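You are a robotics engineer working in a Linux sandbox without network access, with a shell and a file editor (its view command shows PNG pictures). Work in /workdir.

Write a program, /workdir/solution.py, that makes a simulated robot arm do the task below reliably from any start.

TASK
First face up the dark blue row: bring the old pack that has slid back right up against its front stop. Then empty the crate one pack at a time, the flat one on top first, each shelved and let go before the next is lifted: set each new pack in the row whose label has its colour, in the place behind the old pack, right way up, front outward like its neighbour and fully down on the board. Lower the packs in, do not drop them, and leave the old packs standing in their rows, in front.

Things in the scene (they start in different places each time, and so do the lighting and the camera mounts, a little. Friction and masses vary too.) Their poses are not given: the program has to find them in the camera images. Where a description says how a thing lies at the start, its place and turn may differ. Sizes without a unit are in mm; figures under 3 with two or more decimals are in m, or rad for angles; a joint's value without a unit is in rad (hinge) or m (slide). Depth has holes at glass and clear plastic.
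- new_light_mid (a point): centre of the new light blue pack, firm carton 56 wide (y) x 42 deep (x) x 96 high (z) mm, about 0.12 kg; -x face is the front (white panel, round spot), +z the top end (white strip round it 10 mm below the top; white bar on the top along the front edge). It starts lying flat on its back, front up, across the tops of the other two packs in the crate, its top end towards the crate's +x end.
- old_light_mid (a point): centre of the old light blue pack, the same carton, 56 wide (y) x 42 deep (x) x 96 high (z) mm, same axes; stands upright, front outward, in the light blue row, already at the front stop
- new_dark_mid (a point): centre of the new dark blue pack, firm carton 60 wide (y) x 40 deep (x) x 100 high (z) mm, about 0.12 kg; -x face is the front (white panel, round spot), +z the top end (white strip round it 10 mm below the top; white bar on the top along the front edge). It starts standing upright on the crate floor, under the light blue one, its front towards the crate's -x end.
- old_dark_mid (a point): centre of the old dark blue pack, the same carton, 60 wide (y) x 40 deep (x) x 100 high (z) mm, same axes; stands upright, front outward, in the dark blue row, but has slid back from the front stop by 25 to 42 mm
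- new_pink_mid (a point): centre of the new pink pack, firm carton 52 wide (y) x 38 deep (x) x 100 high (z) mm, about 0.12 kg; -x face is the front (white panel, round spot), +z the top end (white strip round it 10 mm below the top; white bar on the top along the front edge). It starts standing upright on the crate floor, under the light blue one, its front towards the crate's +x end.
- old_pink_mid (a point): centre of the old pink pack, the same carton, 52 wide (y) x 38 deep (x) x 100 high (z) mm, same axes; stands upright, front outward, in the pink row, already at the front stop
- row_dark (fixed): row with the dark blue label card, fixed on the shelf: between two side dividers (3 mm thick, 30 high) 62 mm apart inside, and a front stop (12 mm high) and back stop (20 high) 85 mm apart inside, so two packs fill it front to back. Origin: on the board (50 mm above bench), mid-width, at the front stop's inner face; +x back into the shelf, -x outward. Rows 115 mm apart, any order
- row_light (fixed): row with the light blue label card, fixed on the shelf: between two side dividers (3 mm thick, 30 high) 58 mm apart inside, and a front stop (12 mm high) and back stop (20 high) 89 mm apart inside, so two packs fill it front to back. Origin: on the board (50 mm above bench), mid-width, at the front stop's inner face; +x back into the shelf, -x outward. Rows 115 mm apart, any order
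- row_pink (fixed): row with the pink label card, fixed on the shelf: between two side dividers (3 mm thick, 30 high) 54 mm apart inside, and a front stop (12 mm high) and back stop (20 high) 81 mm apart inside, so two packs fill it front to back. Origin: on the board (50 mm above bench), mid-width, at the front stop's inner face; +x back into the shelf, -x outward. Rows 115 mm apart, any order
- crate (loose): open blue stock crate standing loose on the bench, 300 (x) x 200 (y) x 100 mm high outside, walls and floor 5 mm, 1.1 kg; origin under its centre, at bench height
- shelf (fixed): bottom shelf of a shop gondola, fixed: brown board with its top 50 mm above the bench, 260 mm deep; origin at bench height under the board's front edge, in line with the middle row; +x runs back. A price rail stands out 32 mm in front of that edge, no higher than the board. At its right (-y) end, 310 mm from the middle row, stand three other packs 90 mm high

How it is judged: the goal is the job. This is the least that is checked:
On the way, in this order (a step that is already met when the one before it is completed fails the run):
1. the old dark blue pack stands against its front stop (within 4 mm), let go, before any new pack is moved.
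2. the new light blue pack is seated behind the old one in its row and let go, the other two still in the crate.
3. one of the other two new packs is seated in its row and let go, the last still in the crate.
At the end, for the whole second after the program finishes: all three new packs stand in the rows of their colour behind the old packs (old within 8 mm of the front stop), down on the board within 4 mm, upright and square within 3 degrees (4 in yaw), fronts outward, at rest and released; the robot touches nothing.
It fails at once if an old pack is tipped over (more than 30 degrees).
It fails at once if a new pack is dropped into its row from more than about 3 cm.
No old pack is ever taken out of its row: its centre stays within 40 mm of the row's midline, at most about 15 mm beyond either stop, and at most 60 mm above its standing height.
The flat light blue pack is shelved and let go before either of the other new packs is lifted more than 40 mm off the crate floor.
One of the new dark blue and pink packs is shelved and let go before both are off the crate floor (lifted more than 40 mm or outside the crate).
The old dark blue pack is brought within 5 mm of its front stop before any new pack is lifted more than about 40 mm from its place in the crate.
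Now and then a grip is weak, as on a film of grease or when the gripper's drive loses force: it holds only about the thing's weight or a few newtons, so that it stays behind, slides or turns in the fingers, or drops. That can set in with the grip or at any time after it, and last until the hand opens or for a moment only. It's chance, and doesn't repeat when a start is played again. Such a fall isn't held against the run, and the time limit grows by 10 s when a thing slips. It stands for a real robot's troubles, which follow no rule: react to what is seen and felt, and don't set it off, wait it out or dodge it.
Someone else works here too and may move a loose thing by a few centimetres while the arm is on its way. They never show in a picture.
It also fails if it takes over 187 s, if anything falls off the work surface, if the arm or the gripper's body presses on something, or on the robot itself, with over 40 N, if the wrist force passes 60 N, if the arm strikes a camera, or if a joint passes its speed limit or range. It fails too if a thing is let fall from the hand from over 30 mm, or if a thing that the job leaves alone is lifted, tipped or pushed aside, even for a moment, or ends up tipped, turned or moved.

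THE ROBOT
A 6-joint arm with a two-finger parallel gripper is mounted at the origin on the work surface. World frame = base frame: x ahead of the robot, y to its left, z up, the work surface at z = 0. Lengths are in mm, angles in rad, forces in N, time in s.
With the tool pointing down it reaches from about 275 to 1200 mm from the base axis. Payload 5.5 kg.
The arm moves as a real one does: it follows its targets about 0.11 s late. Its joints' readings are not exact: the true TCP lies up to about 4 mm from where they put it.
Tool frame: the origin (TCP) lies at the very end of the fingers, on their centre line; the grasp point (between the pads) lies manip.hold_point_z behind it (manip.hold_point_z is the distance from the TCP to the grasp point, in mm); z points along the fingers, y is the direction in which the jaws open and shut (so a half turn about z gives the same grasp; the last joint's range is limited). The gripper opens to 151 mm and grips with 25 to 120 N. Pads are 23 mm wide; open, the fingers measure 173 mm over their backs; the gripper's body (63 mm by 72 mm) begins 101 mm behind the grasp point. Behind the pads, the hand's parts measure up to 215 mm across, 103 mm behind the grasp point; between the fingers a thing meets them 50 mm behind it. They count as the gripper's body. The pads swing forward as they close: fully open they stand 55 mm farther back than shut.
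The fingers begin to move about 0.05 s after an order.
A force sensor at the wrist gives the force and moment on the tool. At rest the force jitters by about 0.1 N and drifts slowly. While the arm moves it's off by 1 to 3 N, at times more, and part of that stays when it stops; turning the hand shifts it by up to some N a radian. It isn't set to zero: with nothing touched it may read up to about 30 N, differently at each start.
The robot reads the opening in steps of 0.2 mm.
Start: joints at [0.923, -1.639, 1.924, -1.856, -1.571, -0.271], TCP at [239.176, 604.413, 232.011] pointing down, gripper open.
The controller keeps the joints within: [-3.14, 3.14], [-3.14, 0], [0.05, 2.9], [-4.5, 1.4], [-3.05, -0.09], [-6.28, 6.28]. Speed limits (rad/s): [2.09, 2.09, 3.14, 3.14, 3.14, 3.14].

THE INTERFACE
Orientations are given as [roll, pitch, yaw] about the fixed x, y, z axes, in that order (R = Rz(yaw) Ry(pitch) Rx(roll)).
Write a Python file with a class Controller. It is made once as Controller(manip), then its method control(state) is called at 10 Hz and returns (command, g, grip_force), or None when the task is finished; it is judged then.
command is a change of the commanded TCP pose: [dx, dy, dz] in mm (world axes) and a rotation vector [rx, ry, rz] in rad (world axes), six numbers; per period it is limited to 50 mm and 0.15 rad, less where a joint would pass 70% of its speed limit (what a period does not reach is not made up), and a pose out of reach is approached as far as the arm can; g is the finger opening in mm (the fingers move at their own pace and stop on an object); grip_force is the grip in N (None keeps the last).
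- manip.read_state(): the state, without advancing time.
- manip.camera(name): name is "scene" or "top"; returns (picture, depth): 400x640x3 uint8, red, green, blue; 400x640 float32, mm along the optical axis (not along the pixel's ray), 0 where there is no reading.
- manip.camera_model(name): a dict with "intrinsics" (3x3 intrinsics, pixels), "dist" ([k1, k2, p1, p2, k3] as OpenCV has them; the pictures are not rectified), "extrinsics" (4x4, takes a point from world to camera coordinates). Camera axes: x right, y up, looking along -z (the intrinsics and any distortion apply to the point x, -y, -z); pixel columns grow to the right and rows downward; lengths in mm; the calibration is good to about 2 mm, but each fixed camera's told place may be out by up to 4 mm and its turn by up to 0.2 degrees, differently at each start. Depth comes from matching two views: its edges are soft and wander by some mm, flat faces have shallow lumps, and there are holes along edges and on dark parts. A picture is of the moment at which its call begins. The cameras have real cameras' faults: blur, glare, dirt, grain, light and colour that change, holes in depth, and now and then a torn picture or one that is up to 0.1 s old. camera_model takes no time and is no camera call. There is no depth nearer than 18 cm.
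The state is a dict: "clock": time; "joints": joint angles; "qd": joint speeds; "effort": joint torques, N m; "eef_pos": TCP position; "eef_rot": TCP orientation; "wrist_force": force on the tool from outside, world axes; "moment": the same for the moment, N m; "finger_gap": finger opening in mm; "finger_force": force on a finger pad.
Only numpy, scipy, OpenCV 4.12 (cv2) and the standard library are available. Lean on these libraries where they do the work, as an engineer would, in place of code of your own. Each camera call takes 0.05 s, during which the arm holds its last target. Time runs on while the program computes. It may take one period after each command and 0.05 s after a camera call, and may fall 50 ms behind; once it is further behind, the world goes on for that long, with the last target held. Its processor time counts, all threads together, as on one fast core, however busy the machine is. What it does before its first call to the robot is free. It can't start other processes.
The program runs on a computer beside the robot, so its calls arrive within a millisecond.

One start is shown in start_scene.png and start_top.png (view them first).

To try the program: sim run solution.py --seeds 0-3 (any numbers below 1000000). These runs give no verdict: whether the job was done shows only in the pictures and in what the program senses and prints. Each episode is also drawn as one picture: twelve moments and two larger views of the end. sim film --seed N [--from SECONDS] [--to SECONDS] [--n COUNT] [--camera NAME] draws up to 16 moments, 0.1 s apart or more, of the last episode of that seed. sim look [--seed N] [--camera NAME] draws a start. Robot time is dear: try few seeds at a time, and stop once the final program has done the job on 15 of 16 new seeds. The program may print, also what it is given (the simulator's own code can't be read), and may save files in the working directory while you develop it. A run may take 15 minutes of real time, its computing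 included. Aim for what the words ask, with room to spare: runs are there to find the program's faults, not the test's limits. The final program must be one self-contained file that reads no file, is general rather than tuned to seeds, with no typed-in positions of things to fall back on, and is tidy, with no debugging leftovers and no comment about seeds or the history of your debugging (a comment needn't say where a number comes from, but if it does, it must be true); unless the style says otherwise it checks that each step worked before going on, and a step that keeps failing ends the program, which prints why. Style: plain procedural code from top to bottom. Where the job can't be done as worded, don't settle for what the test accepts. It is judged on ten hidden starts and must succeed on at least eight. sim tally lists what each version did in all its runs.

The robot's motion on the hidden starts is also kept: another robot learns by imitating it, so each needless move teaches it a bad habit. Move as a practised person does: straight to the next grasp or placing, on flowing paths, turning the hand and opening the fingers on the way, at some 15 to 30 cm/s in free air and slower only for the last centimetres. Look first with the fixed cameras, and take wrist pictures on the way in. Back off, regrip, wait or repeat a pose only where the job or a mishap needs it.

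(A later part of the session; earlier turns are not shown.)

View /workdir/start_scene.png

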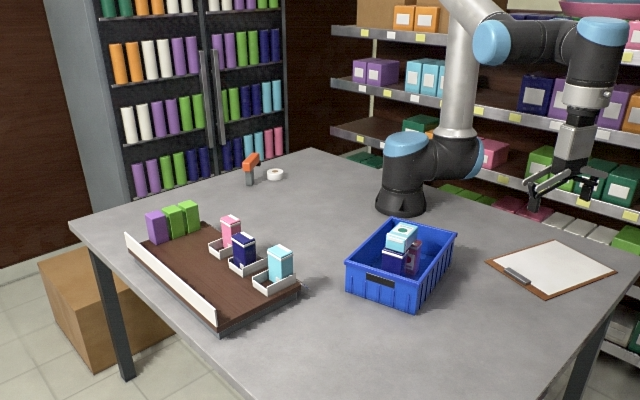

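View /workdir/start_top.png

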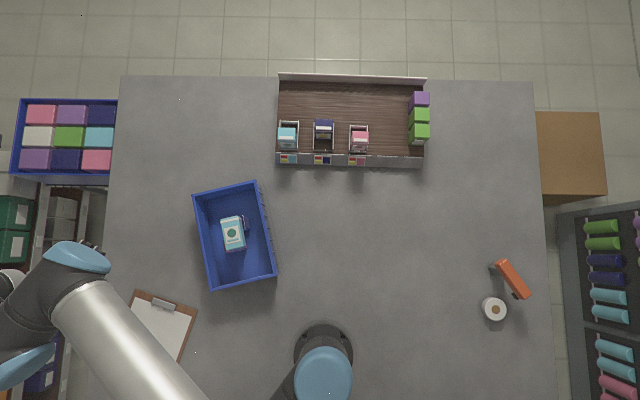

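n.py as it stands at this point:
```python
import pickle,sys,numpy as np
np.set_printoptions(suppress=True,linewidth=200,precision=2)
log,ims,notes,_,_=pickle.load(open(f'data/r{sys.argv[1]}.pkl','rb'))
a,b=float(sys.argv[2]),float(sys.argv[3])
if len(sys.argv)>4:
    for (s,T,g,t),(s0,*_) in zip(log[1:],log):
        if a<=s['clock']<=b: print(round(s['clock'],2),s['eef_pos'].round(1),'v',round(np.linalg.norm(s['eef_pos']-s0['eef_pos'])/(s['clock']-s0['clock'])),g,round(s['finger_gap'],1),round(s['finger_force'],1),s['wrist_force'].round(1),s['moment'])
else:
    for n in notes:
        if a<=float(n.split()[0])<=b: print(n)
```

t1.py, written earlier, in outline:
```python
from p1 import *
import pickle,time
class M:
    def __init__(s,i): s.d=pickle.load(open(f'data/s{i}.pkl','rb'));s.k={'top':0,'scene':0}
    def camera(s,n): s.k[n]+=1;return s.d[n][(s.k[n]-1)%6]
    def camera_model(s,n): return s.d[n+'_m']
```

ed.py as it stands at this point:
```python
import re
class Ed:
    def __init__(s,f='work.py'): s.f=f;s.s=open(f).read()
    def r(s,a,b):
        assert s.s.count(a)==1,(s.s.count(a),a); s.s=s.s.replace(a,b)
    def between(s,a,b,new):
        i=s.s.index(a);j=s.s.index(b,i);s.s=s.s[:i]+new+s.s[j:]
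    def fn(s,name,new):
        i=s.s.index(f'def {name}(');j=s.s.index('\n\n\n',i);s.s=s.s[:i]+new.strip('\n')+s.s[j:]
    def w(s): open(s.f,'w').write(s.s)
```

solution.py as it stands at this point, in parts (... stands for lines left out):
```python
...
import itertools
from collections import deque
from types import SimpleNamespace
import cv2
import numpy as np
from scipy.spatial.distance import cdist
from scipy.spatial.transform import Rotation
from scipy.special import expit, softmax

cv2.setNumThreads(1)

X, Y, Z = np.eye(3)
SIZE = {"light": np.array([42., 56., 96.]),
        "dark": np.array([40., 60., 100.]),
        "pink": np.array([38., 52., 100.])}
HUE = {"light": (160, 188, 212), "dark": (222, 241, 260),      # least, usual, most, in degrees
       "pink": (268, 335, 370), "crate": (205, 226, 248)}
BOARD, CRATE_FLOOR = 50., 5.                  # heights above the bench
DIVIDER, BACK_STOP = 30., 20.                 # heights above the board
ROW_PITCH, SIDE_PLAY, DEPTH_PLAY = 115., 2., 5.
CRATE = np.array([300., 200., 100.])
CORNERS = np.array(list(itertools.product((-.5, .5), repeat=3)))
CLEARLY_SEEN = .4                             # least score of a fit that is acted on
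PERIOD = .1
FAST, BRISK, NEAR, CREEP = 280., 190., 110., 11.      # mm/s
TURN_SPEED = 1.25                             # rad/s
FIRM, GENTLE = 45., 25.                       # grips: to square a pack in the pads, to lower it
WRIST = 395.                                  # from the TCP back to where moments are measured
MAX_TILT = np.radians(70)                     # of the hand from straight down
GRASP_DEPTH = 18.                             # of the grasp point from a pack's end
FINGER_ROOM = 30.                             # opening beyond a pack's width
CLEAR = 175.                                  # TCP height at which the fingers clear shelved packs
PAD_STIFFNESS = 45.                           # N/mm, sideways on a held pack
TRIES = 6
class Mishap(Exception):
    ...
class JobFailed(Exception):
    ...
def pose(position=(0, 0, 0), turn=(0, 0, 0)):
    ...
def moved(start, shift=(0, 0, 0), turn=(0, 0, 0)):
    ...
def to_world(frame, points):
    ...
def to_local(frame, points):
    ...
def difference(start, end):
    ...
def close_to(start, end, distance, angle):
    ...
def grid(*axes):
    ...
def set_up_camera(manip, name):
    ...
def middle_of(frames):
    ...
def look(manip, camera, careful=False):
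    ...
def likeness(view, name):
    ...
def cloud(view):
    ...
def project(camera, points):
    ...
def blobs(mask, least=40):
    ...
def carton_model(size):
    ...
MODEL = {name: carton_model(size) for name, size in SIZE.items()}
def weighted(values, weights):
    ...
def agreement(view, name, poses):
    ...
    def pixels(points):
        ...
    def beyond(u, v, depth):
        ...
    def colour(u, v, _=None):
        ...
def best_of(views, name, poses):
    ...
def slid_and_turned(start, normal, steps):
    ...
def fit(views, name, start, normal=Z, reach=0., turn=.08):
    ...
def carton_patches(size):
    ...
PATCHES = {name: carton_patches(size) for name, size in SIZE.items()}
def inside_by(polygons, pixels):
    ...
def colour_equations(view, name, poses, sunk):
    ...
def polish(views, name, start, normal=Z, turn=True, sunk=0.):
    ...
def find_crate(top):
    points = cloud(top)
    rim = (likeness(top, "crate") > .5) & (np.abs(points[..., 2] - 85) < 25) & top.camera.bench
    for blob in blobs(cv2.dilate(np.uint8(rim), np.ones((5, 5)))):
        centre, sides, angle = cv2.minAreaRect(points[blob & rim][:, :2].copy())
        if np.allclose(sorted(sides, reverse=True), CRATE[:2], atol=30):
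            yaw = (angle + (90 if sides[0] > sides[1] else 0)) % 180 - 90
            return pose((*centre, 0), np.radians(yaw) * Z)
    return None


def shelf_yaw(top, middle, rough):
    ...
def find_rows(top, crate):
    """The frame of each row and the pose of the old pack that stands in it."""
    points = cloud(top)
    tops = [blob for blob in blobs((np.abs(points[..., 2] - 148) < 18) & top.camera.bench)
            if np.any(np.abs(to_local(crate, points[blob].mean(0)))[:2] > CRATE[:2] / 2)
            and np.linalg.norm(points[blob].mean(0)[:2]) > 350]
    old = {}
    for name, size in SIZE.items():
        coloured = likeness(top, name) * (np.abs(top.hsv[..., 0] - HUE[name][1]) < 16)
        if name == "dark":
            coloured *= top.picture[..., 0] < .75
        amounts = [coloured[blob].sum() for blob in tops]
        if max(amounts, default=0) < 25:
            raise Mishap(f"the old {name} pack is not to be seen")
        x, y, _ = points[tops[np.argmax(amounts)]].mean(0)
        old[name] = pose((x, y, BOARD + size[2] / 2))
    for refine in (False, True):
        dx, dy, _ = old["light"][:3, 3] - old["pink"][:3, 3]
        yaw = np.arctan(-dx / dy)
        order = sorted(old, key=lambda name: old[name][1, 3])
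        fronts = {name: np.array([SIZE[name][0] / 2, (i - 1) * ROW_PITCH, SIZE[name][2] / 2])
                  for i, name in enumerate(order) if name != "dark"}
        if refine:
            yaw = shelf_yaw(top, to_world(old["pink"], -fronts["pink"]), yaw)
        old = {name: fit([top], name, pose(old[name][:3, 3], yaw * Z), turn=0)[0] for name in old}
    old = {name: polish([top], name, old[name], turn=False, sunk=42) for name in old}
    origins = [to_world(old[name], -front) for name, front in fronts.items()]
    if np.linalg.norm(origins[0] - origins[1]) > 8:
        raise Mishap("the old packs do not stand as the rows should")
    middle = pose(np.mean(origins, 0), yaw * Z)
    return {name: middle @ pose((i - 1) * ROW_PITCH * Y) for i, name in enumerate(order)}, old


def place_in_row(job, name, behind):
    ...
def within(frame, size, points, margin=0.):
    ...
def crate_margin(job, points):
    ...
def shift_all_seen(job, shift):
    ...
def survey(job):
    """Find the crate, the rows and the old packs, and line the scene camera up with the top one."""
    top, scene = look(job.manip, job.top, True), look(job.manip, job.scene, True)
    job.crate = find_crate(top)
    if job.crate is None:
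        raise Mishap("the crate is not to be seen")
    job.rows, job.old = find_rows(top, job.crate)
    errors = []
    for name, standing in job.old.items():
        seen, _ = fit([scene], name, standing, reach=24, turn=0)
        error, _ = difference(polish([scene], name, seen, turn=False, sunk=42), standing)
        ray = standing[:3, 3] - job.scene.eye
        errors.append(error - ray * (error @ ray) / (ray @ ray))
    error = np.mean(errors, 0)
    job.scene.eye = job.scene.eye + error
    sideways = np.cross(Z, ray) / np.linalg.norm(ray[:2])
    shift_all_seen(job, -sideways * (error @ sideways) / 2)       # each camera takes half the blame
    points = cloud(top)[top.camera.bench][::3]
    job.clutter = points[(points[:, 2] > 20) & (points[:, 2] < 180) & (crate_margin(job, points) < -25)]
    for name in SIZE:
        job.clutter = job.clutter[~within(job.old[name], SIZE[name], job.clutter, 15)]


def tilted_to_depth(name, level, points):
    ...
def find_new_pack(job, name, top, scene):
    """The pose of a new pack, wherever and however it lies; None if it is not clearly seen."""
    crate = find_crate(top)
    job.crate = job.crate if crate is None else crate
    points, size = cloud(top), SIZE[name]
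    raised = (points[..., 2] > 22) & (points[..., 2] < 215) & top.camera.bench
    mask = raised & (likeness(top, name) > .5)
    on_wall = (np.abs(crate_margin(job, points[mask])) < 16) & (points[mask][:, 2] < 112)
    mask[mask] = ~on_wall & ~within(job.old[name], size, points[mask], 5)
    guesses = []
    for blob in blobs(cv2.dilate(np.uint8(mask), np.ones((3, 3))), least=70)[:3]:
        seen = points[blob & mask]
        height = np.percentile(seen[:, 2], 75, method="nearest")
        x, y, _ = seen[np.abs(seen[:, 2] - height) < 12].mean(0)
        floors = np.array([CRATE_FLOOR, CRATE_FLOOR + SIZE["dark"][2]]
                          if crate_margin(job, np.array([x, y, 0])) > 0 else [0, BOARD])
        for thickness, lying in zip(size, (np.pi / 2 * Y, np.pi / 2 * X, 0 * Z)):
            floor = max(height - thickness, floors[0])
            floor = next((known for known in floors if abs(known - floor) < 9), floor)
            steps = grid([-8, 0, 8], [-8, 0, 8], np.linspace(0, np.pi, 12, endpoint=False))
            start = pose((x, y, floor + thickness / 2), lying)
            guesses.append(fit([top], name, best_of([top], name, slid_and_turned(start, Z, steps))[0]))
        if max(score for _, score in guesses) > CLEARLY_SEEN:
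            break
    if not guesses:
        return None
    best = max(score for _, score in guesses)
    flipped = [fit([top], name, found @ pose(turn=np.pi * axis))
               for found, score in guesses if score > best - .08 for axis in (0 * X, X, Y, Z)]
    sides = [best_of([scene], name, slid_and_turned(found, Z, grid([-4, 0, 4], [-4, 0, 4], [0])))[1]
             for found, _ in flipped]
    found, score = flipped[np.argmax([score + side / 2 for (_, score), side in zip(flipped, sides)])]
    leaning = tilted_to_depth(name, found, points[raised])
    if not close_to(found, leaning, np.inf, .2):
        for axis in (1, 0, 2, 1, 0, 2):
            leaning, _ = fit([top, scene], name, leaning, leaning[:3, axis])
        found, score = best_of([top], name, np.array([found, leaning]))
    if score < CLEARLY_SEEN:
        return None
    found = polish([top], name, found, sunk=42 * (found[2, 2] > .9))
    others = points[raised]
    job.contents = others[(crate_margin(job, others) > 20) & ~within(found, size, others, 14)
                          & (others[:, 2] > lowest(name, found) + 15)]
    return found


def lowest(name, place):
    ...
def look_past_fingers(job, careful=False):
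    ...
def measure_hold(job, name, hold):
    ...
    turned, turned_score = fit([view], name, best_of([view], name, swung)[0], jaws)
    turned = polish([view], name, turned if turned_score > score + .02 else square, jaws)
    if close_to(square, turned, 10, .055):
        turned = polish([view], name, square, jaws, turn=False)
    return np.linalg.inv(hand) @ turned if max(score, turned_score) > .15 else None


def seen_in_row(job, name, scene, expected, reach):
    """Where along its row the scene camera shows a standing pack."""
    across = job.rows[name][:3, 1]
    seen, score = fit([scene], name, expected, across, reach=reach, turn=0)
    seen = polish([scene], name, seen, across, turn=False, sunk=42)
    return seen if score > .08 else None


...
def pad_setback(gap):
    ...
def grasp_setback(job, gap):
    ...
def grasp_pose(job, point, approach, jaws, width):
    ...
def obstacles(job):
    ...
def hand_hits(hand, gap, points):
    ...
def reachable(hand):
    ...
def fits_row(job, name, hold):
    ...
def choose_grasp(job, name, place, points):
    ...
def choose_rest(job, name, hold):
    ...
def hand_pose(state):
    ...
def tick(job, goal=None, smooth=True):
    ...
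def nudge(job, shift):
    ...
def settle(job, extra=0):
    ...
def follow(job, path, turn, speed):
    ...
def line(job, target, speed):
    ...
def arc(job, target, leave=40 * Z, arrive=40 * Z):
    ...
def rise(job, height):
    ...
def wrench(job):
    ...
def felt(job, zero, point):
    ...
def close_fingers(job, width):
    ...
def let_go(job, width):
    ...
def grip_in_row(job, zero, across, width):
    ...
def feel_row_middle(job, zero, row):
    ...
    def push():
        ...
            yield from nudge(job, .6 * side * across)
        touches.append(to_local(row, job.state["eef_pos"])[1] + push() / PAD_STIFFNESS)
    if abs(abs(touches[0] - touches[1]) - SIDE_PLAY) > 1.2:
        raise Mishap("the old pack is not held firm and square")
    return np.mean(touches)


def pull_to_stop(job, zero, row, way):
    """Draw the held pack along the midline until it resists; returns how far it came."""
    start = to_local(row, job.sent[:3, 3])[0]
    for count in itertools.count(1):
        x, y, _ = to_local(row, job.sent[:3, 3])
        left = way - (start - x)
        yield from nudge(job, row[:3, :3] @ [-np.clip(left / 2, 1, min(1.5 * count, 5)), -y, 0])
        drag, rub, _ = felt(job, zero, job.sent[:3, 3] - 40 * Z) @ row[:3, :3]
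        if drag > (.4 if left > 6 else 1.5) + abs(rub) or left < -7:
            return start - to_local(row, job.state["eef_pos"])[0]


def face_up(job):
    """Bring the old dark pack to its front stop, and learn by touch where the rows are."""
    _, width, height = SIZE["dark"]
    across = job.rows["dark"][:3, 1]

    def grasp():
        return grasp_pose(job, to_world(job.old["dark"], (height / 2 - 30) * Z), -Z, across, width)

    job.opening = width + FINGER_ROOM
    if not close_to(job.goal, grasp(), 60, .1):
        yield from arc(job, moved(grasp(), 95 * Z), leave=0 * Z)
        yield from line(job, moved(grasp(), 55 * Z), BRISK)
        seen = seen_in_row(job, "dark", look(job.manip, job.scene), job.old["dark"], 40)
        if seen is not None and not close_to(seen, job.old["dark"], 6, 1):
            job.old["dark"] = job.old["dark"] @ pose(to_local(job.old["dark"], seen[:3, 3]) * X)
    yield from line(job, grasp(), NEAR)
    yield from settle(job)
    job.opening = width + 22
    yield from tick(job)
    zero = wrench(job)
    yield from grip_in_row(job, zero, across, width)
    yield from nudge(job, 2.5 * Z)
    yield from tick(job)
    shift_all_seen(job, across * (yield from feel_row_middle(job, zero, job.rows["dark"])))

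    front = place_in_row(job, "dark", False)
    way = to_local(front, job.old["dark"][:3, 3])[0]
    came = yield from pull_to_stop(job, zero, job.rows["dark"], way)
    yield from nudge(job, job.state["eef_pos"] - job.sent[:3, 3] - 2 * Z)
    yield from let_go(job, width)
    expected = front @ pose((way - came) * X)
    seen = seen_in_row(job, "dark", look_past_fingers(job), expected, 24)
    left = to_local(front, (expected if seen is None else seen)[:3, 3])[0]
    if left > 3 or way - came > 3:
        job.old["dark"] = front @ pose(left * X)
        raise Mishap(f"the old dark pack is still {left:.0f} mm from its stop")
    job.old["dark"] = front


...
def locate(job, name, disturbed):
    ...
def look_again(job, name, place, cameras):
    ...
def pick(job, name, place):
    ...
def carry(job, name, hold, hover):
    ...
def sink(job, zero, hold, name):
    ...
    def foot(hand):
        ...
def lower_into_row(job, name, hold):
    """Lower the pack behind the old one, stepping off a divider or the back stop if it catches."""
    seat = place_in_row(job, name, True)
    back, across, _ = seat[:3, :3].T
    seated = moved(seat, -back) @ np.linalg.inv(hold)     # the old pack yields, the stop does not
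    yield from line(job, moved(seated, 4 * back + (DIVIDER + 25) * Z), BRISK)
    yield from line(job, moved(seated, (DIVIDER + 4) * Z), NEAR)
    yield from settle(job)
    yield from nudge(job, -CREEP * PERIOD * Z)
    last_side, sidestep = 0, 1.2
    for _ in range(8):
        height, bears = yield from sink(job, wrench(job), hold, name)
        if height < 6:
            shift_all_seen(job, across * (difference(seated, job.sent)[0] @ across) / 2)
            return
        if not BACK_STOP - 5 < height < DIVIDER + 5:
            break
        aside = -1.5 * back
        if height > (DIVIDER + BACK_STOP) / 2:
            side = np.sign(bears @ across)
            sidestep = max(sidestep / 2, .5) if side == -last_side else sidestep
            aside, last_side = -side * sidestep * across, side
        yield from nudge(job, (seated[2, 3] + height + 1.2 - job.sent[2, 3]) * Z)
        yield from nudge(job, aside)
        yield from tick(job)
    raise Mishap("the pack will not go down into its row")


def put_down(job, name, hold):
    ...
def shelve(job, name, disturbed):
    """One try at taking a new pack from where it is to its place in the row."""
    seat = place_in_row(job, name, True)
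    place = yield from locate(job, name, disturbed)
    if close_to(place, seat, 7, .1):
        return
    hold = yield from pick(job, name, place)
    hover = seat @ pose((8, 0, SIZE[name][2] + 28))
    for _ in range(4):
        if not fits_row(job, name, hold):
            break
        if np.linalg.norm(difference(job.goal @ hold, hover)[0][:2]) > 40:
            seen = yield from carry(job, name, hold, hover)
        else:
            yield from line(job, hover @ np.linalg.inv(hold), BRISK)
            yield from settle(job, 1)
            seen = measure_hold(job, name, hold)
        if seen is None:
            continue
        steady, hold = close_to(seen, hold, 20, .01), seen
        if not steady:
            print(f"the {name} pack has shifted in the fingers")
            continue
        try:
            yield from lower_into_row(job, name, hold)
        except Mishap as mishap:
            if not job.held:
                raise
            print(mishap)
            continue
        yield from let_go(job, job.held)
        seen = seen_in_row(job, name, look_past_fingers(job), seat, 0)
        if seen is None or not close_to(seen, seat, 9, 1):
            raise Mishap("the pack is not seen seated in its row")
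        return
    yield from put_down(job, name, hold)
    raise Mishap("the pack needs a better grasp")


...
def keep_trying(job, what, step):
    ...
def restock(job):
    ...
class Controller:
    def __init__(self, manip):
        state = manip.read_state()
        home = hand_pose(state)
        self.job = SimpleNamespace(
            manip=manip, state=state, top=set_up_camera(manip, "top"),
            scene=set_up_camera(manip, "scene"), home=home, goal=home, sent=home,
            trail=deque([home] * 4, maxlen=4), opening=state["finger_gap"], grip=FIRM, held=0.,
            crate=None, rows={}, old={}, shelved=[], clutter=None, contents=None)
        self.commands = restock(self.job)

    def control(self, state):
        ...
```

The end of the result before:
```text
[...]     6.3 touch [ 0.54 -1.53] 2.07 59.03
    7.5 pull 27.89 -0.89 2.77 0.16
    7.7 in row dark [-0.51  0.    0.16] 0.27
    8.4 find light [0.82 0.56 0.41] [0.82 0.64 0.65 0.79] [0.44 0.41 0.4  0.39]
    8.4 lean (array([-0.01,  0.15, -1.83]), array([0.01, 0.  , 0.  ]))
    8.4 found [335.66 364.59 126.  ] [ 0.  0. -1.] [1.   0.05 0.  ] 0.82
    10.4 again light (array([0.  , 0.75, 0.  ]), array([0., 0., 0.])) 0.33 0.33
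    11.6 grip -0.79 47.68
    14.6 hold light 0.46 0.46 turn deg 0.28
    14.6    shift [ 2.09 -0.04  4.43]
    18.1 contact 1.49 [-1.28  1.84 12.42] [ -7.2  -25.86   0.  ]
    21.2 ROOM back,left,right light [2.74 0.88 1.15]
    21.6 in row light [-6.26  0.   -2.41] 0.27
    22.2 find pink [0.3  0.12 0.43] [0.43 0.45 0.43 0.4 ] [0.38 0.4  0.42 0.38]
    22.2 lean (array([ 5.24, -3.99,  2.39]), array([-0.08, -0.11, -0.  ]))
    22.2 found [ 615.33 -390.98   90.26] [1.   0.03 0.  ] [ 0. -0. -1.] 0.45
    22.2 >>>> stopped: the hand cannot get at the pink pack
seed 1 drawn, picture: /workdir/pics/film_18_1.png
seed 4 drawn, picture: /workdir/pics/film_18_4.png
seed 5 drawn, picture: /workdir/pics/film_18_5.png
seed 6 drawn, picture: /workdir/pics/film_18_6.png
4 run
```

```bash
cd /workdir; python3 n.py 297617 4.3 11.4 l | cut -c1-110; cat > rp.py <<'E'
import pickle,sys,work
from work import *
from t1 import draw
np.set_printoptions(suppress=True,linewidth=200,precision=2)
work.note=lambda *a,**k:print(*[round(float(x),2) if isinstance(x,(float,np.floating)) else x for x in a])
class Run:
    def __init__(s,id):
        s.log,s.ims,s.notes,s.mod,(s.rows,s.old,s.calls)=pickle.load(open(f'data/r{id}.pkl','rb'));s.k=0;s.hold_point_z=18.
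        s.job=Controller(s).job
    def read_state(s): return s.ims[s.k][1]
    def camera_model(s,n): return s.mod[n]
    def camera(s,n):
        x=s.ims[s.k];assert x[0]==n;s.k+=1;return pickle.load(open(x[2],'rb'))
    def at(s,k):
        s.k=k;s.job.state=s.ims[k][1];s.job.goal=hand_pose(s.job.state)
        for x in s.ims[k:k+6][::-1]: getattr(s.job,x[0]).eye=x[3]
        return s.job
E
cat > t4.py <<'E'
from rp import *
out=[]
for id in sys.argv[1:]:
    r=Run(id);r.job.rows=r.rows
    for c,k,n,h,res in r.calls:
        if c=='hold':
            j=r.at(k);v=look_past_fingers(j,True);v.picture[v.depth==1,0]+=.3;out.append(draw(v,n,hand_pose(j.state)@(h if res is None else res)))
            j=r.at(k+3)
            if r.ims[k+3][0]=='scene': v=look_past_fingers(j);v.picture[v.depth==1,0]+=.3;out.append(draw(v,n,place_in_row(j,n,True)))
while len(out)%6: out.append(out[0]*0)
cv2.imwrite('t.png',np.vstack([np.hstack(out[i:i+6]) for i in range(0,len(out),6)]))
E
python3 t4.py 296971 297617 333936
```

View /workdir/t.png

```text
4.33 [666.9  79.8  96.2] v 5 74.0 78.2 0.0 [-4.8  1.6 -1.8] [ 0.05  0.14 -0.05]
4.43 [666.9  79.8  96.2] v 1 70.0 74.3 0.0 [-4.9  1.3 -1.4] [ 0.05  0.15 -0.04]
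4.53 [666.9  79.8  96.2] v 1 66.0 70.3 0.0 [-4.9  1.4 -1.6] [ 0.05  0.15 -0.04]
4.63 [666.9  79.8  96.2] v 0 62.0 66.2 0.0 [-4.8  1.4 -1.4] [ 0.05  0.14 -0.04]
4.73 [666.9  79.8  96.2] v 0 58.0 62.1 0.0 [-4.9  1.5 -1.4] [ 0.05  0.15 -0.04]
4.83 [667.2  79.7  96.5] v 4 40.0 59.3 45.2 [-4.2  1.7 -1.3] [ 0.11  0.05 -0.05]
4.93 [667.2  79.7  96.4] v 1 40.0 59.3 47.0 [-4.5  1.4  1.2] [ 0.02  0.04 -0.04]
5.03 [666.9  79.8  96.6] v 4 40.0 59.3 47.7 [-5.2  1.7 -3.3] [ 0.07  0.18 -0.04]
5.13 [666.8  79.8  98. ] v 14 40.0 59.3 47.7 [-4.9  1.7 -2.3] [ 0.06  0.14 -0.05]
5.23 [666.9  79.7  98.6] v 5 40.0 59.5 26.2 [-4.9  1.4 -2.8] [ 0.08  0.18 -0.05]
5.33 [666.8  79.2  98.6] v 5 40.0 59.8 10.6 [-4.6  1.4 -2.5] [ 0.06  0.15 -0.05]
5.43 [666.8  78.7  98.6] v 6 40.0 59.8 10.1 [-5.2  2.1 -2.5] [ 0.09  0.14 -0.04]
5.53 [666.8  78.3  98.6] v 4 40.0 59.8 10.0 [-4.8  5.7 -1.4] [ 1.75  0.13 -0.01]
5.63 [666.8  78.1  98.7] v 2 40.0 59.8 10.1 [-4.7  7.1 -1.2] [ 2.29  0.06 -0.01]
5.73 [666.7  78.4  98.6] v 3 40.0 59.8 10.0 [-4.8  4.5 -1.8] [ 1.31  0.12 -0.01]
5.83 [667.   78.6  98.8] v 3 40.0 59.3 47.5 [-5.   1.  -0.6] [-0.21  0.16 -0.05]
5.93 [667.   79.1  98.8] v 5 40.0 59.3 47.6 [-5.1  1.2 -0.8] [-0.18  0.12 -0.05]
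6.03 [667.   79.7  98.8] v 6 40.0 59.3 47.6 [-4.7  1.  -0.9] [-0.18  0.11 -0.06]
6.13 [667.1  80.2  98.8] v 6 40.0 59.3 47.6 [-4.9  1.3 -0.9] [-0.19  0.1  -0.06]
6.23 [667.1  80.6  98.7] v 4 40.0 59.3 47.8 [-5.  -3.2 -1.3] [-1.95  0.2  -0.  ]
6.33 [666.9  80.5  98.8] v 2 40.0 59.3 47.8 [-4.4 -1.5 -2.2] [-1.28 -0.17 -0.02]
6.43 [665.4  79.9  98.7] v 16 40.0 59.3 48.0 [-4.6  1.  -1.4] [ 0.   -0.08 -0.03]
6.53 [663.9  79.8  98.6] v 15 90.0 59.3 48.9 [-7.3  1.9  7.9] [ 0.06  0.84 -0.07]
6.63 [665.3  79.9  97.7] v 16 90.0 65.5 0.0 [-4.9  1.1 -1.7] [ 0.05  0.14 -0.04]
6.78 [665.2  79.9  96.8] v 6 90.0 88.9 0.0 [-4.8  1.4 -1.4] [ 0.05  0.12 -0.03]
6.88 [664.5  79.9  96.6] v 7 90.0 90.1 0.0 [-4.6  1.5 -1.6] [ 0.06  0.13 -0.04]
6.98 [663.6  79.9  96.5] v 10 90.0 90.1 0.0 [-4.4  1.3 -1.5] [ 0.05  0.14 -0.04]
7.08 [662.7  79.9  96.4] v 9 82.0 90.1 0.0 [-4.8  1.4 -1.8] [ 0.05  0.15 -0.04]
7.18 [661.9  79.8  96.2] v 8 78.0 83.7 0.0 [-4.6  1.4 -1.8] [ 0.06  0.16 -0.05]
7.28 [661.7  79.8  96.2] v 2 74.0 78.2 0.0 [-4.6  1.4 -1.7] [ 0.05  0.14 -0.04]
7.38 [661.7  79.8  96.2] v 0 70.0 74.3 0.0 [-4.8  1.5 -1.7] [ 0.06  0.14 -0.05]
7.48 [661.7  79.8  96.2] v 1 66.0 70.3 0.0 [-4.8  1.3 -1.3] [ 0.06  0.14 -0.04]
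7.58 [661.7  79.9  96.1] v 1 62.0 66.2 0.0 [-4.8  1.6 -1.7] [ 0.06  0.14 -0.04]
7.68 [661.7  79.8  96.2] v 1 58.0 62.1 0.0 [-4.6  1.3 -1.8] [ 0.06  0.13 -0.04]
7.78 [661.9  79.8  96.5] v 3 40.0 59.3 45.2 [-4.2  1.6 -1.5] [ 0.09  0.02 -0.04]
7.88 [661.9  79.8  96.4] v 0 40.0 59.3 47.0 [-4.1  1.3  0.8] [ 0.08  0.06 -0.04]
7.98 [661.7  79.8  96.7] v 3 40.0 59.3 47.6 [-4.8  1.9 -3.4] [ 0.06  0.19 -0.05]
8.08 [661.6  79.9  98. ] v 14 40.0 59.8 11.5 [-4.8  1.4 -2.5] [ 0.05  0.13 -0.05]
8.18 [661.7  80.   98.6] v 6 40.0 59.8 10.0 [-4.8  1.4 -2.8] [ 0.03  0.14 -0.04]
8.28 [661.7  80.4  98.6] v 5 40.0 59.8 9.9 [-4.9  1.6 -2.4] [ 0.04  0.14 -0.04]
8.38 [661.7  81.   98.6] v 6 40.0 59.8 9.9 [-4.8  1.5 -2.7] [ 0.03  0.14 -0.03]
8.48 [661.8  81.3  98.7] v 3 40.0 59.8 9.8 [-5.7 -2.5 -1.6] [-1.64  0.31  0.  ]
8.58 [661.8  81.5  98.7] v 1 40.0 59.8 9.9 [-5.6 -3.7 -1.5] [-2.16  0.41 -0.01]
8.68 [661.8  81.2  98.7] v 3 40.0 59.8 9.7 [-5.1 -1.5 -1.7] [-1.21  0.26 -0.01]
8.78 [661.7  81.   98.7] v 2 40.0 59.8 9.8 [-5.   1.6 -1.5] [ 0.03  0.24 -0.04]
8.88 [661.7  80.5  98.6] v 5 40.0 59.8 9.8 [-4.9  1.7 -1.9] [ 0.11  0.15 -0.04]
8.98 [661.6  79.9  98.6] v 6 40.0 59.8 9.8 [-5.   1.5 -2.3] [ 0.1   0.15 -0.04]
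9.08 [661.6  79.3  98.6] v 6 40.0 59.8 9.7 [-4.9  1.7 -1.9] [ 0.1   0.15 -0.04]
9.18 [661.5  78.8  98.6] v 4 40.0 59.8 9.8 [-5.3  4.3 -1.2] [ 1.11  0.2  -0.01]
9.28 [661.3  79.   98.6] v 3 40.0 59.8 9.7 [-4.3  3.2 -2.6] [ 0.82  0.01 -0.01]
9.38 [660.   79.8  98.6] v 16 40.0 59.8 9.7 [-4.6  1.6 -2.1] [ 0.05  0.05 -0.04]
9.48 [657.1  80.3  98.7] v 29 40.0 59.8 9.7 [-4.2  1.5 -1.9] [ 0.04  0.06 -0.04]
9.58 [652.9  80.6  98.6] v 42 40.0 59.8 9.7 [-4.4  1.3 -1.7] [ 0.03  0.08 -0.05]
9.68 [648.   81.   98.6] v 49 40.0 59.8 9.7 [-4.7  1.4 -2. ] [ 0.04  0.11 -0.03]
9.78 [643.1  81.3  98.6] v 50 40.0 59.8 9.7 [-4.7  1.2 -2. ] [ 0.05  0.11 -0.04]
9.88 [638.1  81.7  98.6] v 50 40.0 59.8 9.7 [-5.4  1.1 -1.8] [ 0.05  0.12 -0.04]
9.98 [633.5  82.   98.6] v 46 40.0 59.8 9.7 [-4.9  0.7 -2. ] [ 0.05  0.16 -0.04]
10.08 [630.4  82.3  98.6] v 31 40.0 59.8 9.7 [-5.5  1.8 -2.5] [ 0.04  0.17 -0.04]
10.18 [628.7  82.4  98.6] v 16 40.0 59.8 9.7 [-5.   1.6 -2.2] [ 0.05  0.15 -0.04]
10.28 [627.6  82.5  98.6] v 12 40.0 59.8 9.7 [-4.9  1.3 -2.3] [ 0.04  0.13 -0.04]
10.38 [626.6  82.5  98.6] v 10 40.0 59.8 9.7 [-4.8  1.4 -2.3] [ 0.05  0.12 -0.05]
10.48 [625.6  82.6  98.6] v 10 40.0 59.8 9.7 [-4.9  1.4 -2.2] [ 0.04  0.12 -0.04]
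10.58 [624.6  82.6  98.7] v 10 40.0 59.8 9.7 [-4.7  1.4 -2.5] [ 0.04  0.12 -0.04]
10.68 [623.6  82.7  98.7] v 10 40.0 59.8 9.7 [-5.   1.4 -2.2] [ 0.04  0.12 -0.04]
10.78 [622.7  82.8  98.7] v 9 40.0 59.8 9.8 [-4.6  1.3 -1.7] [ 0.06 -0.03 -0.03]
10.88 [621.7  82.9  98.7] v 10 40.0 59.8 9.8 [-4.8  1.5 -1.2] [ 0.05 -0.03 -0.03]
10.98 [620.7  82.9  98.7] v 10 40.0 59.8 9.8 [-4.2  1.8 -1.3] [ 0.04 -0.04 -0.04]
11.08 [619.8  83.   98.8] v 10 40.0 59.8 9.8 [-4.5  1.7 -1. ] [ 0.04 -0.03 -0.03]
11.18 [619.2  83.1  98.5] v 7 90.0 59.8 9.9 [-4.7  1.3 -0.3] [ 0.04  0.07 -0.03]
11.28 [619.6  83.   97.3] v 13 90.0 66.2 0.0 [-5.2  1.4 -1.5] [ 0.07  0.15 -0.04]
```

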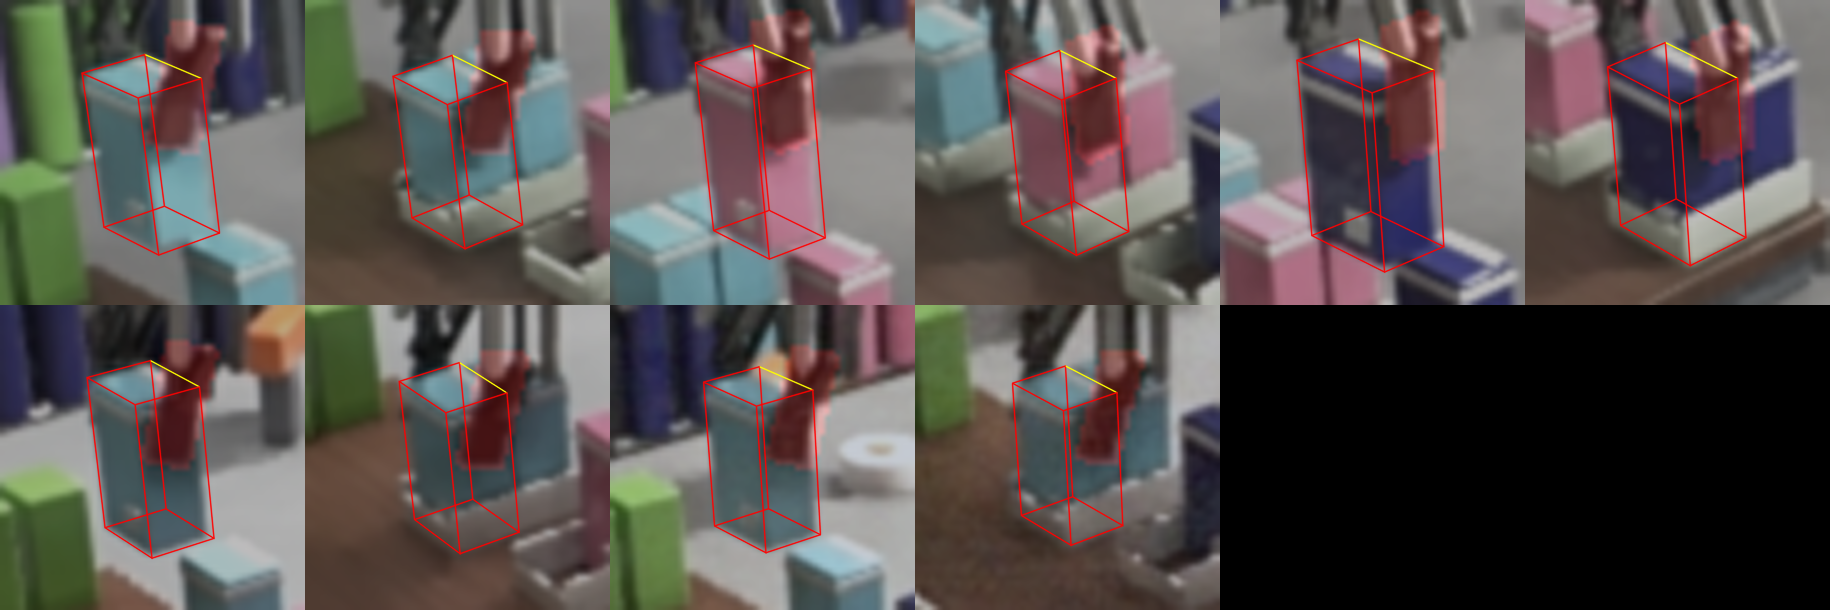

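```bash
cd /workdir; python3 - <<'E'
from ed import *
e=Ed()
e.r("(160, 188, 212)","(140, 185, 212)")
e.r("(np.abs(top.hsv[..., 0] - HUE[name][1]) < 16)","np.exp(-((top.hsv[..., 0] - HUE[name][1]) / 30) ** 2)")
e.r("default=0) < 25","default=0) < 12")
e.r('''    points = cloud(top)[top.camera.bench][::3]
''','''    points = cloud(top)
    outside = (crate_margin(job, points) < -25) & (points[..., 2] < 260)
    job.skyline = cv2.dilate(points[..., 2] * outside, np.ones((5, 5)))
    points = points[top.camera.bench][::3]
''')
e.r("raised = (points[..., 2] > 22) & (points[..., 2] < 215) & top.camera.bench","raised = (points[..., 2] > np.maximum(job.skyline, 6) + 16) & (points[..., 2] < 215)\n    raised &= top.camera.bench")
e.r("clutter=None,","skyline=None, clutter=None,")
e.r("    guesses = []\n","    guesses = []\n")
e.r("np.linspace(0, np.pi, 12, endpoint=False)","np.linspace(0, 2 * np.pi, 20, endpoint=False)")
e.r("best - .08","best - .12")
e.fn('seen_in_row','''
def seen_in_row(job, name, scene, expected, shifts):
    """How far along and above an expected place a pack stands, starting from the likely shifts."""
    across = job.rows[name][:3, 1]
    seen, _ = best_of([scene], name, np.array([expected @ pose(shift) for shift in shifts]))
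    seen, score = fit([scene], name, seen, across, turn=0)
    note('in row', name, to_local(expected, seen[:3, 3]), score)
    return to_local(expected, seen[:3, 3]) if score > .08 else None
''')
e.between('        seen = seen_in_row(job, "dark", look(','    yield from line(job, grasp(), NEAR)','''        seen = seen_in_row(job, "dark", look(job.manip, job.scene), front, along_row)
        if seen is not None and not close_to(front @ pose(seen * X), job.old["dark"], 7, 1):
            job.old["dark"] = front @ pose(seen * X)
''')
e.r('''    across = job.rows["dark"][:3, 1]

''','''    across, front = job.rows["dark"][:3, 1], place_in_row(job, "dark", False)
    along_row = np.arange(0, 46, 3)[:, None] * X

''')
e.between('    came = yield from pull_to_stop','    job.old["dark"] = front\n','''    left, stopped = yield from pull_to_stop(job, zero, job.rows["dark"], way)
    yield from nudge(job, job.state["eef_pos"] - job.sent[:3, 3] - 2 * Z)
    yield from let_go(job, width)
    seen = seen_in_row(job, "dark", look_past_fingers(job), front, along_row)
    if seen is not None and abs(seen[0] - left) > 8:
        left = seen[0]
    if left > 3 or not stopped:
        job.old["dark"] = front @ pose(max(left, 0) * X)
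        raise Mishap("the old dark pack has not come firmly against its stop")
''')
e.fn('pull_to_stop','''
def pull_to_stop(job, zero, row, way):
    """Draw the held pack along the midline; returns the way left, and whether it met the stop.

    A light drag on the way means that the pack trails in the fingers: pulling on would tip it.
    """
    end, dragging = to_local(row, job.sent[:3, 3])[0] - way, 0
    for count in itertools.count(1):
        x, y, _ = to_local(row, job.sent[:3, 3])
        yield from nudge(job, row[:3, :3] @ [-np.clip((x - end) / 2, 1, min(1.5 * count, 5)), -y, 0])
        left = to_local(row, job.state["eef_pos"])[0] - end
        drag, rub, _ = felt(job, zero, job.sent[:3, 3] - 40 * Z) @ row[:3, :3]
        stopped = drag - abs(rub) > 1.5 or drag > 10
        dragging = dragging + 1 if drag - abs(rub) > .35 else 0
        if stopped or dragging > (1 if left > 5 else 3) or left < -9:
            note('pull', way, left, drag, rub)
            return left, stopped
''')
e.r('''        if height < 6:
''','''        if height < 6:
            seen = seen_in_row(job, name, look_past_fingers(job), seat,
                               [0 * Z, BACK_STOP * Z, DIVIDER * Z])
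            if seen is not None and seen[2] > BACK_STOP - 6:
                break
''')
e.between('        seen = seen_in_row(job, name, look_past_fingers(job), seat, 0)','        return\n    yield from put_down','')
e.r("moved(seat, -back)","moved(seat, -.8 * back)")
e.w()
E
cat > t5.py <<'E'
from rp import *
import time
out=[]
for id in sys.argv[1:]:
    r=Run(id);survey(r.job);r.job.rows=r.rows;r.job.old=r.old
    for c,k,n,h,res in r.calls:
        if c=='find':
            j=r.at(k);t=look(r,j.top,True);s=look(r,j.scene);t0=time.process_time();f=find_new_pack(j,n,t,s);print(time.process_time()-t0)
            if f is not None: out+=[draw(t,n,f),draw(s,n,f)]
while len(out)%6: out.append(out[0]*0)
cv2.imwrite('t.png',np.vstack([np.hstack(out[i:i+6]) for i in range(0,len(out),6)]))
E
export OPENBLAS_NUM_THREADS=1; python3 t5.py 296971 297617 333936 305885 | grep -v lean
```

View /workdir/t.png

```text
scene err [-7.07  1.8   4.05 -6.97  3.42  2.11 -6.07  1.31  4.25]
find light [0.71 0.43 0.31] [0.71 0.52 0.47 0.62] [0.41 0.42 0.41 0.38]
found [538.95 361.84 126.  ] [ 0.  0. -1.] [0.98 0.18 0.  ] 0.71
0.05906879499999995
find pink [-0.05 -0.    0.49] [0.49 0.41 0.41 0.35] [0.41 0.36 0.3  0.3 ]
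found [570.39 361.2   55.  ] [-0.97 -0.23  0.  ] [0. 0. 1.] 0.49
0.05347196899999995
find dark [0.11 0.2  0.62] [0.62 0.48 0.42 0.4 ] [0.66 0.5  0.49 0.55]
found [504.97 371.36  55.  ] [0.99 0.17 0.  ] [0. 0. 1.] 0.62
0.06046524600000003
scene err [-2.94  0.84  1.87 -1.16  0.89  0.01 -3.75  3.19 -0.65]
find light [0.72 0.5  0.38] [0.72 0.55 0.51 0.66] [0.43 0.38 0.39 0.37]
found [399.91 261.64 126.  ] [ 0.  0. -1.] [0.98 0.18 0.  ] 0.72
0.05753871399999999
find pink [-0.05 -0.02  0.46] [0.46 0.37 0.41 0.36] [0.26 0.25 0.23 0.22]
found [434.62 270.91  55.  ] [-0.96 -0.29  0.  ] [0. 0. 1.] 0.46
0.054381562000000105
scene err [-2.96  0.36  3.18 -4.17  2.98  0.63 -4.41  3.14  1.39]
find light [0.82 0.57 0.44] [0.82 0.64 0.66 0.79] [0.43 0.4  0.41 0.39]
found [335.66 364.59 126.  ] [ 0.  0. -1.] [1.   0.05 0.  ] 0.82
0.054497221999999956
find pink [0.07 0.21 0.7 ] [0.74 0.61 0.61 0.59] [0.14 0.21 0.21 0.15]
found [309.59 356.84  55.  ] [-1.    0.06  0.  ] [0. 0. 1.] 0.74
0.057948593999999964
scene err [-2.06  2.96 -1.07 -2.06  2.88 -1.56 -2.82  3.36 -1.73]
```

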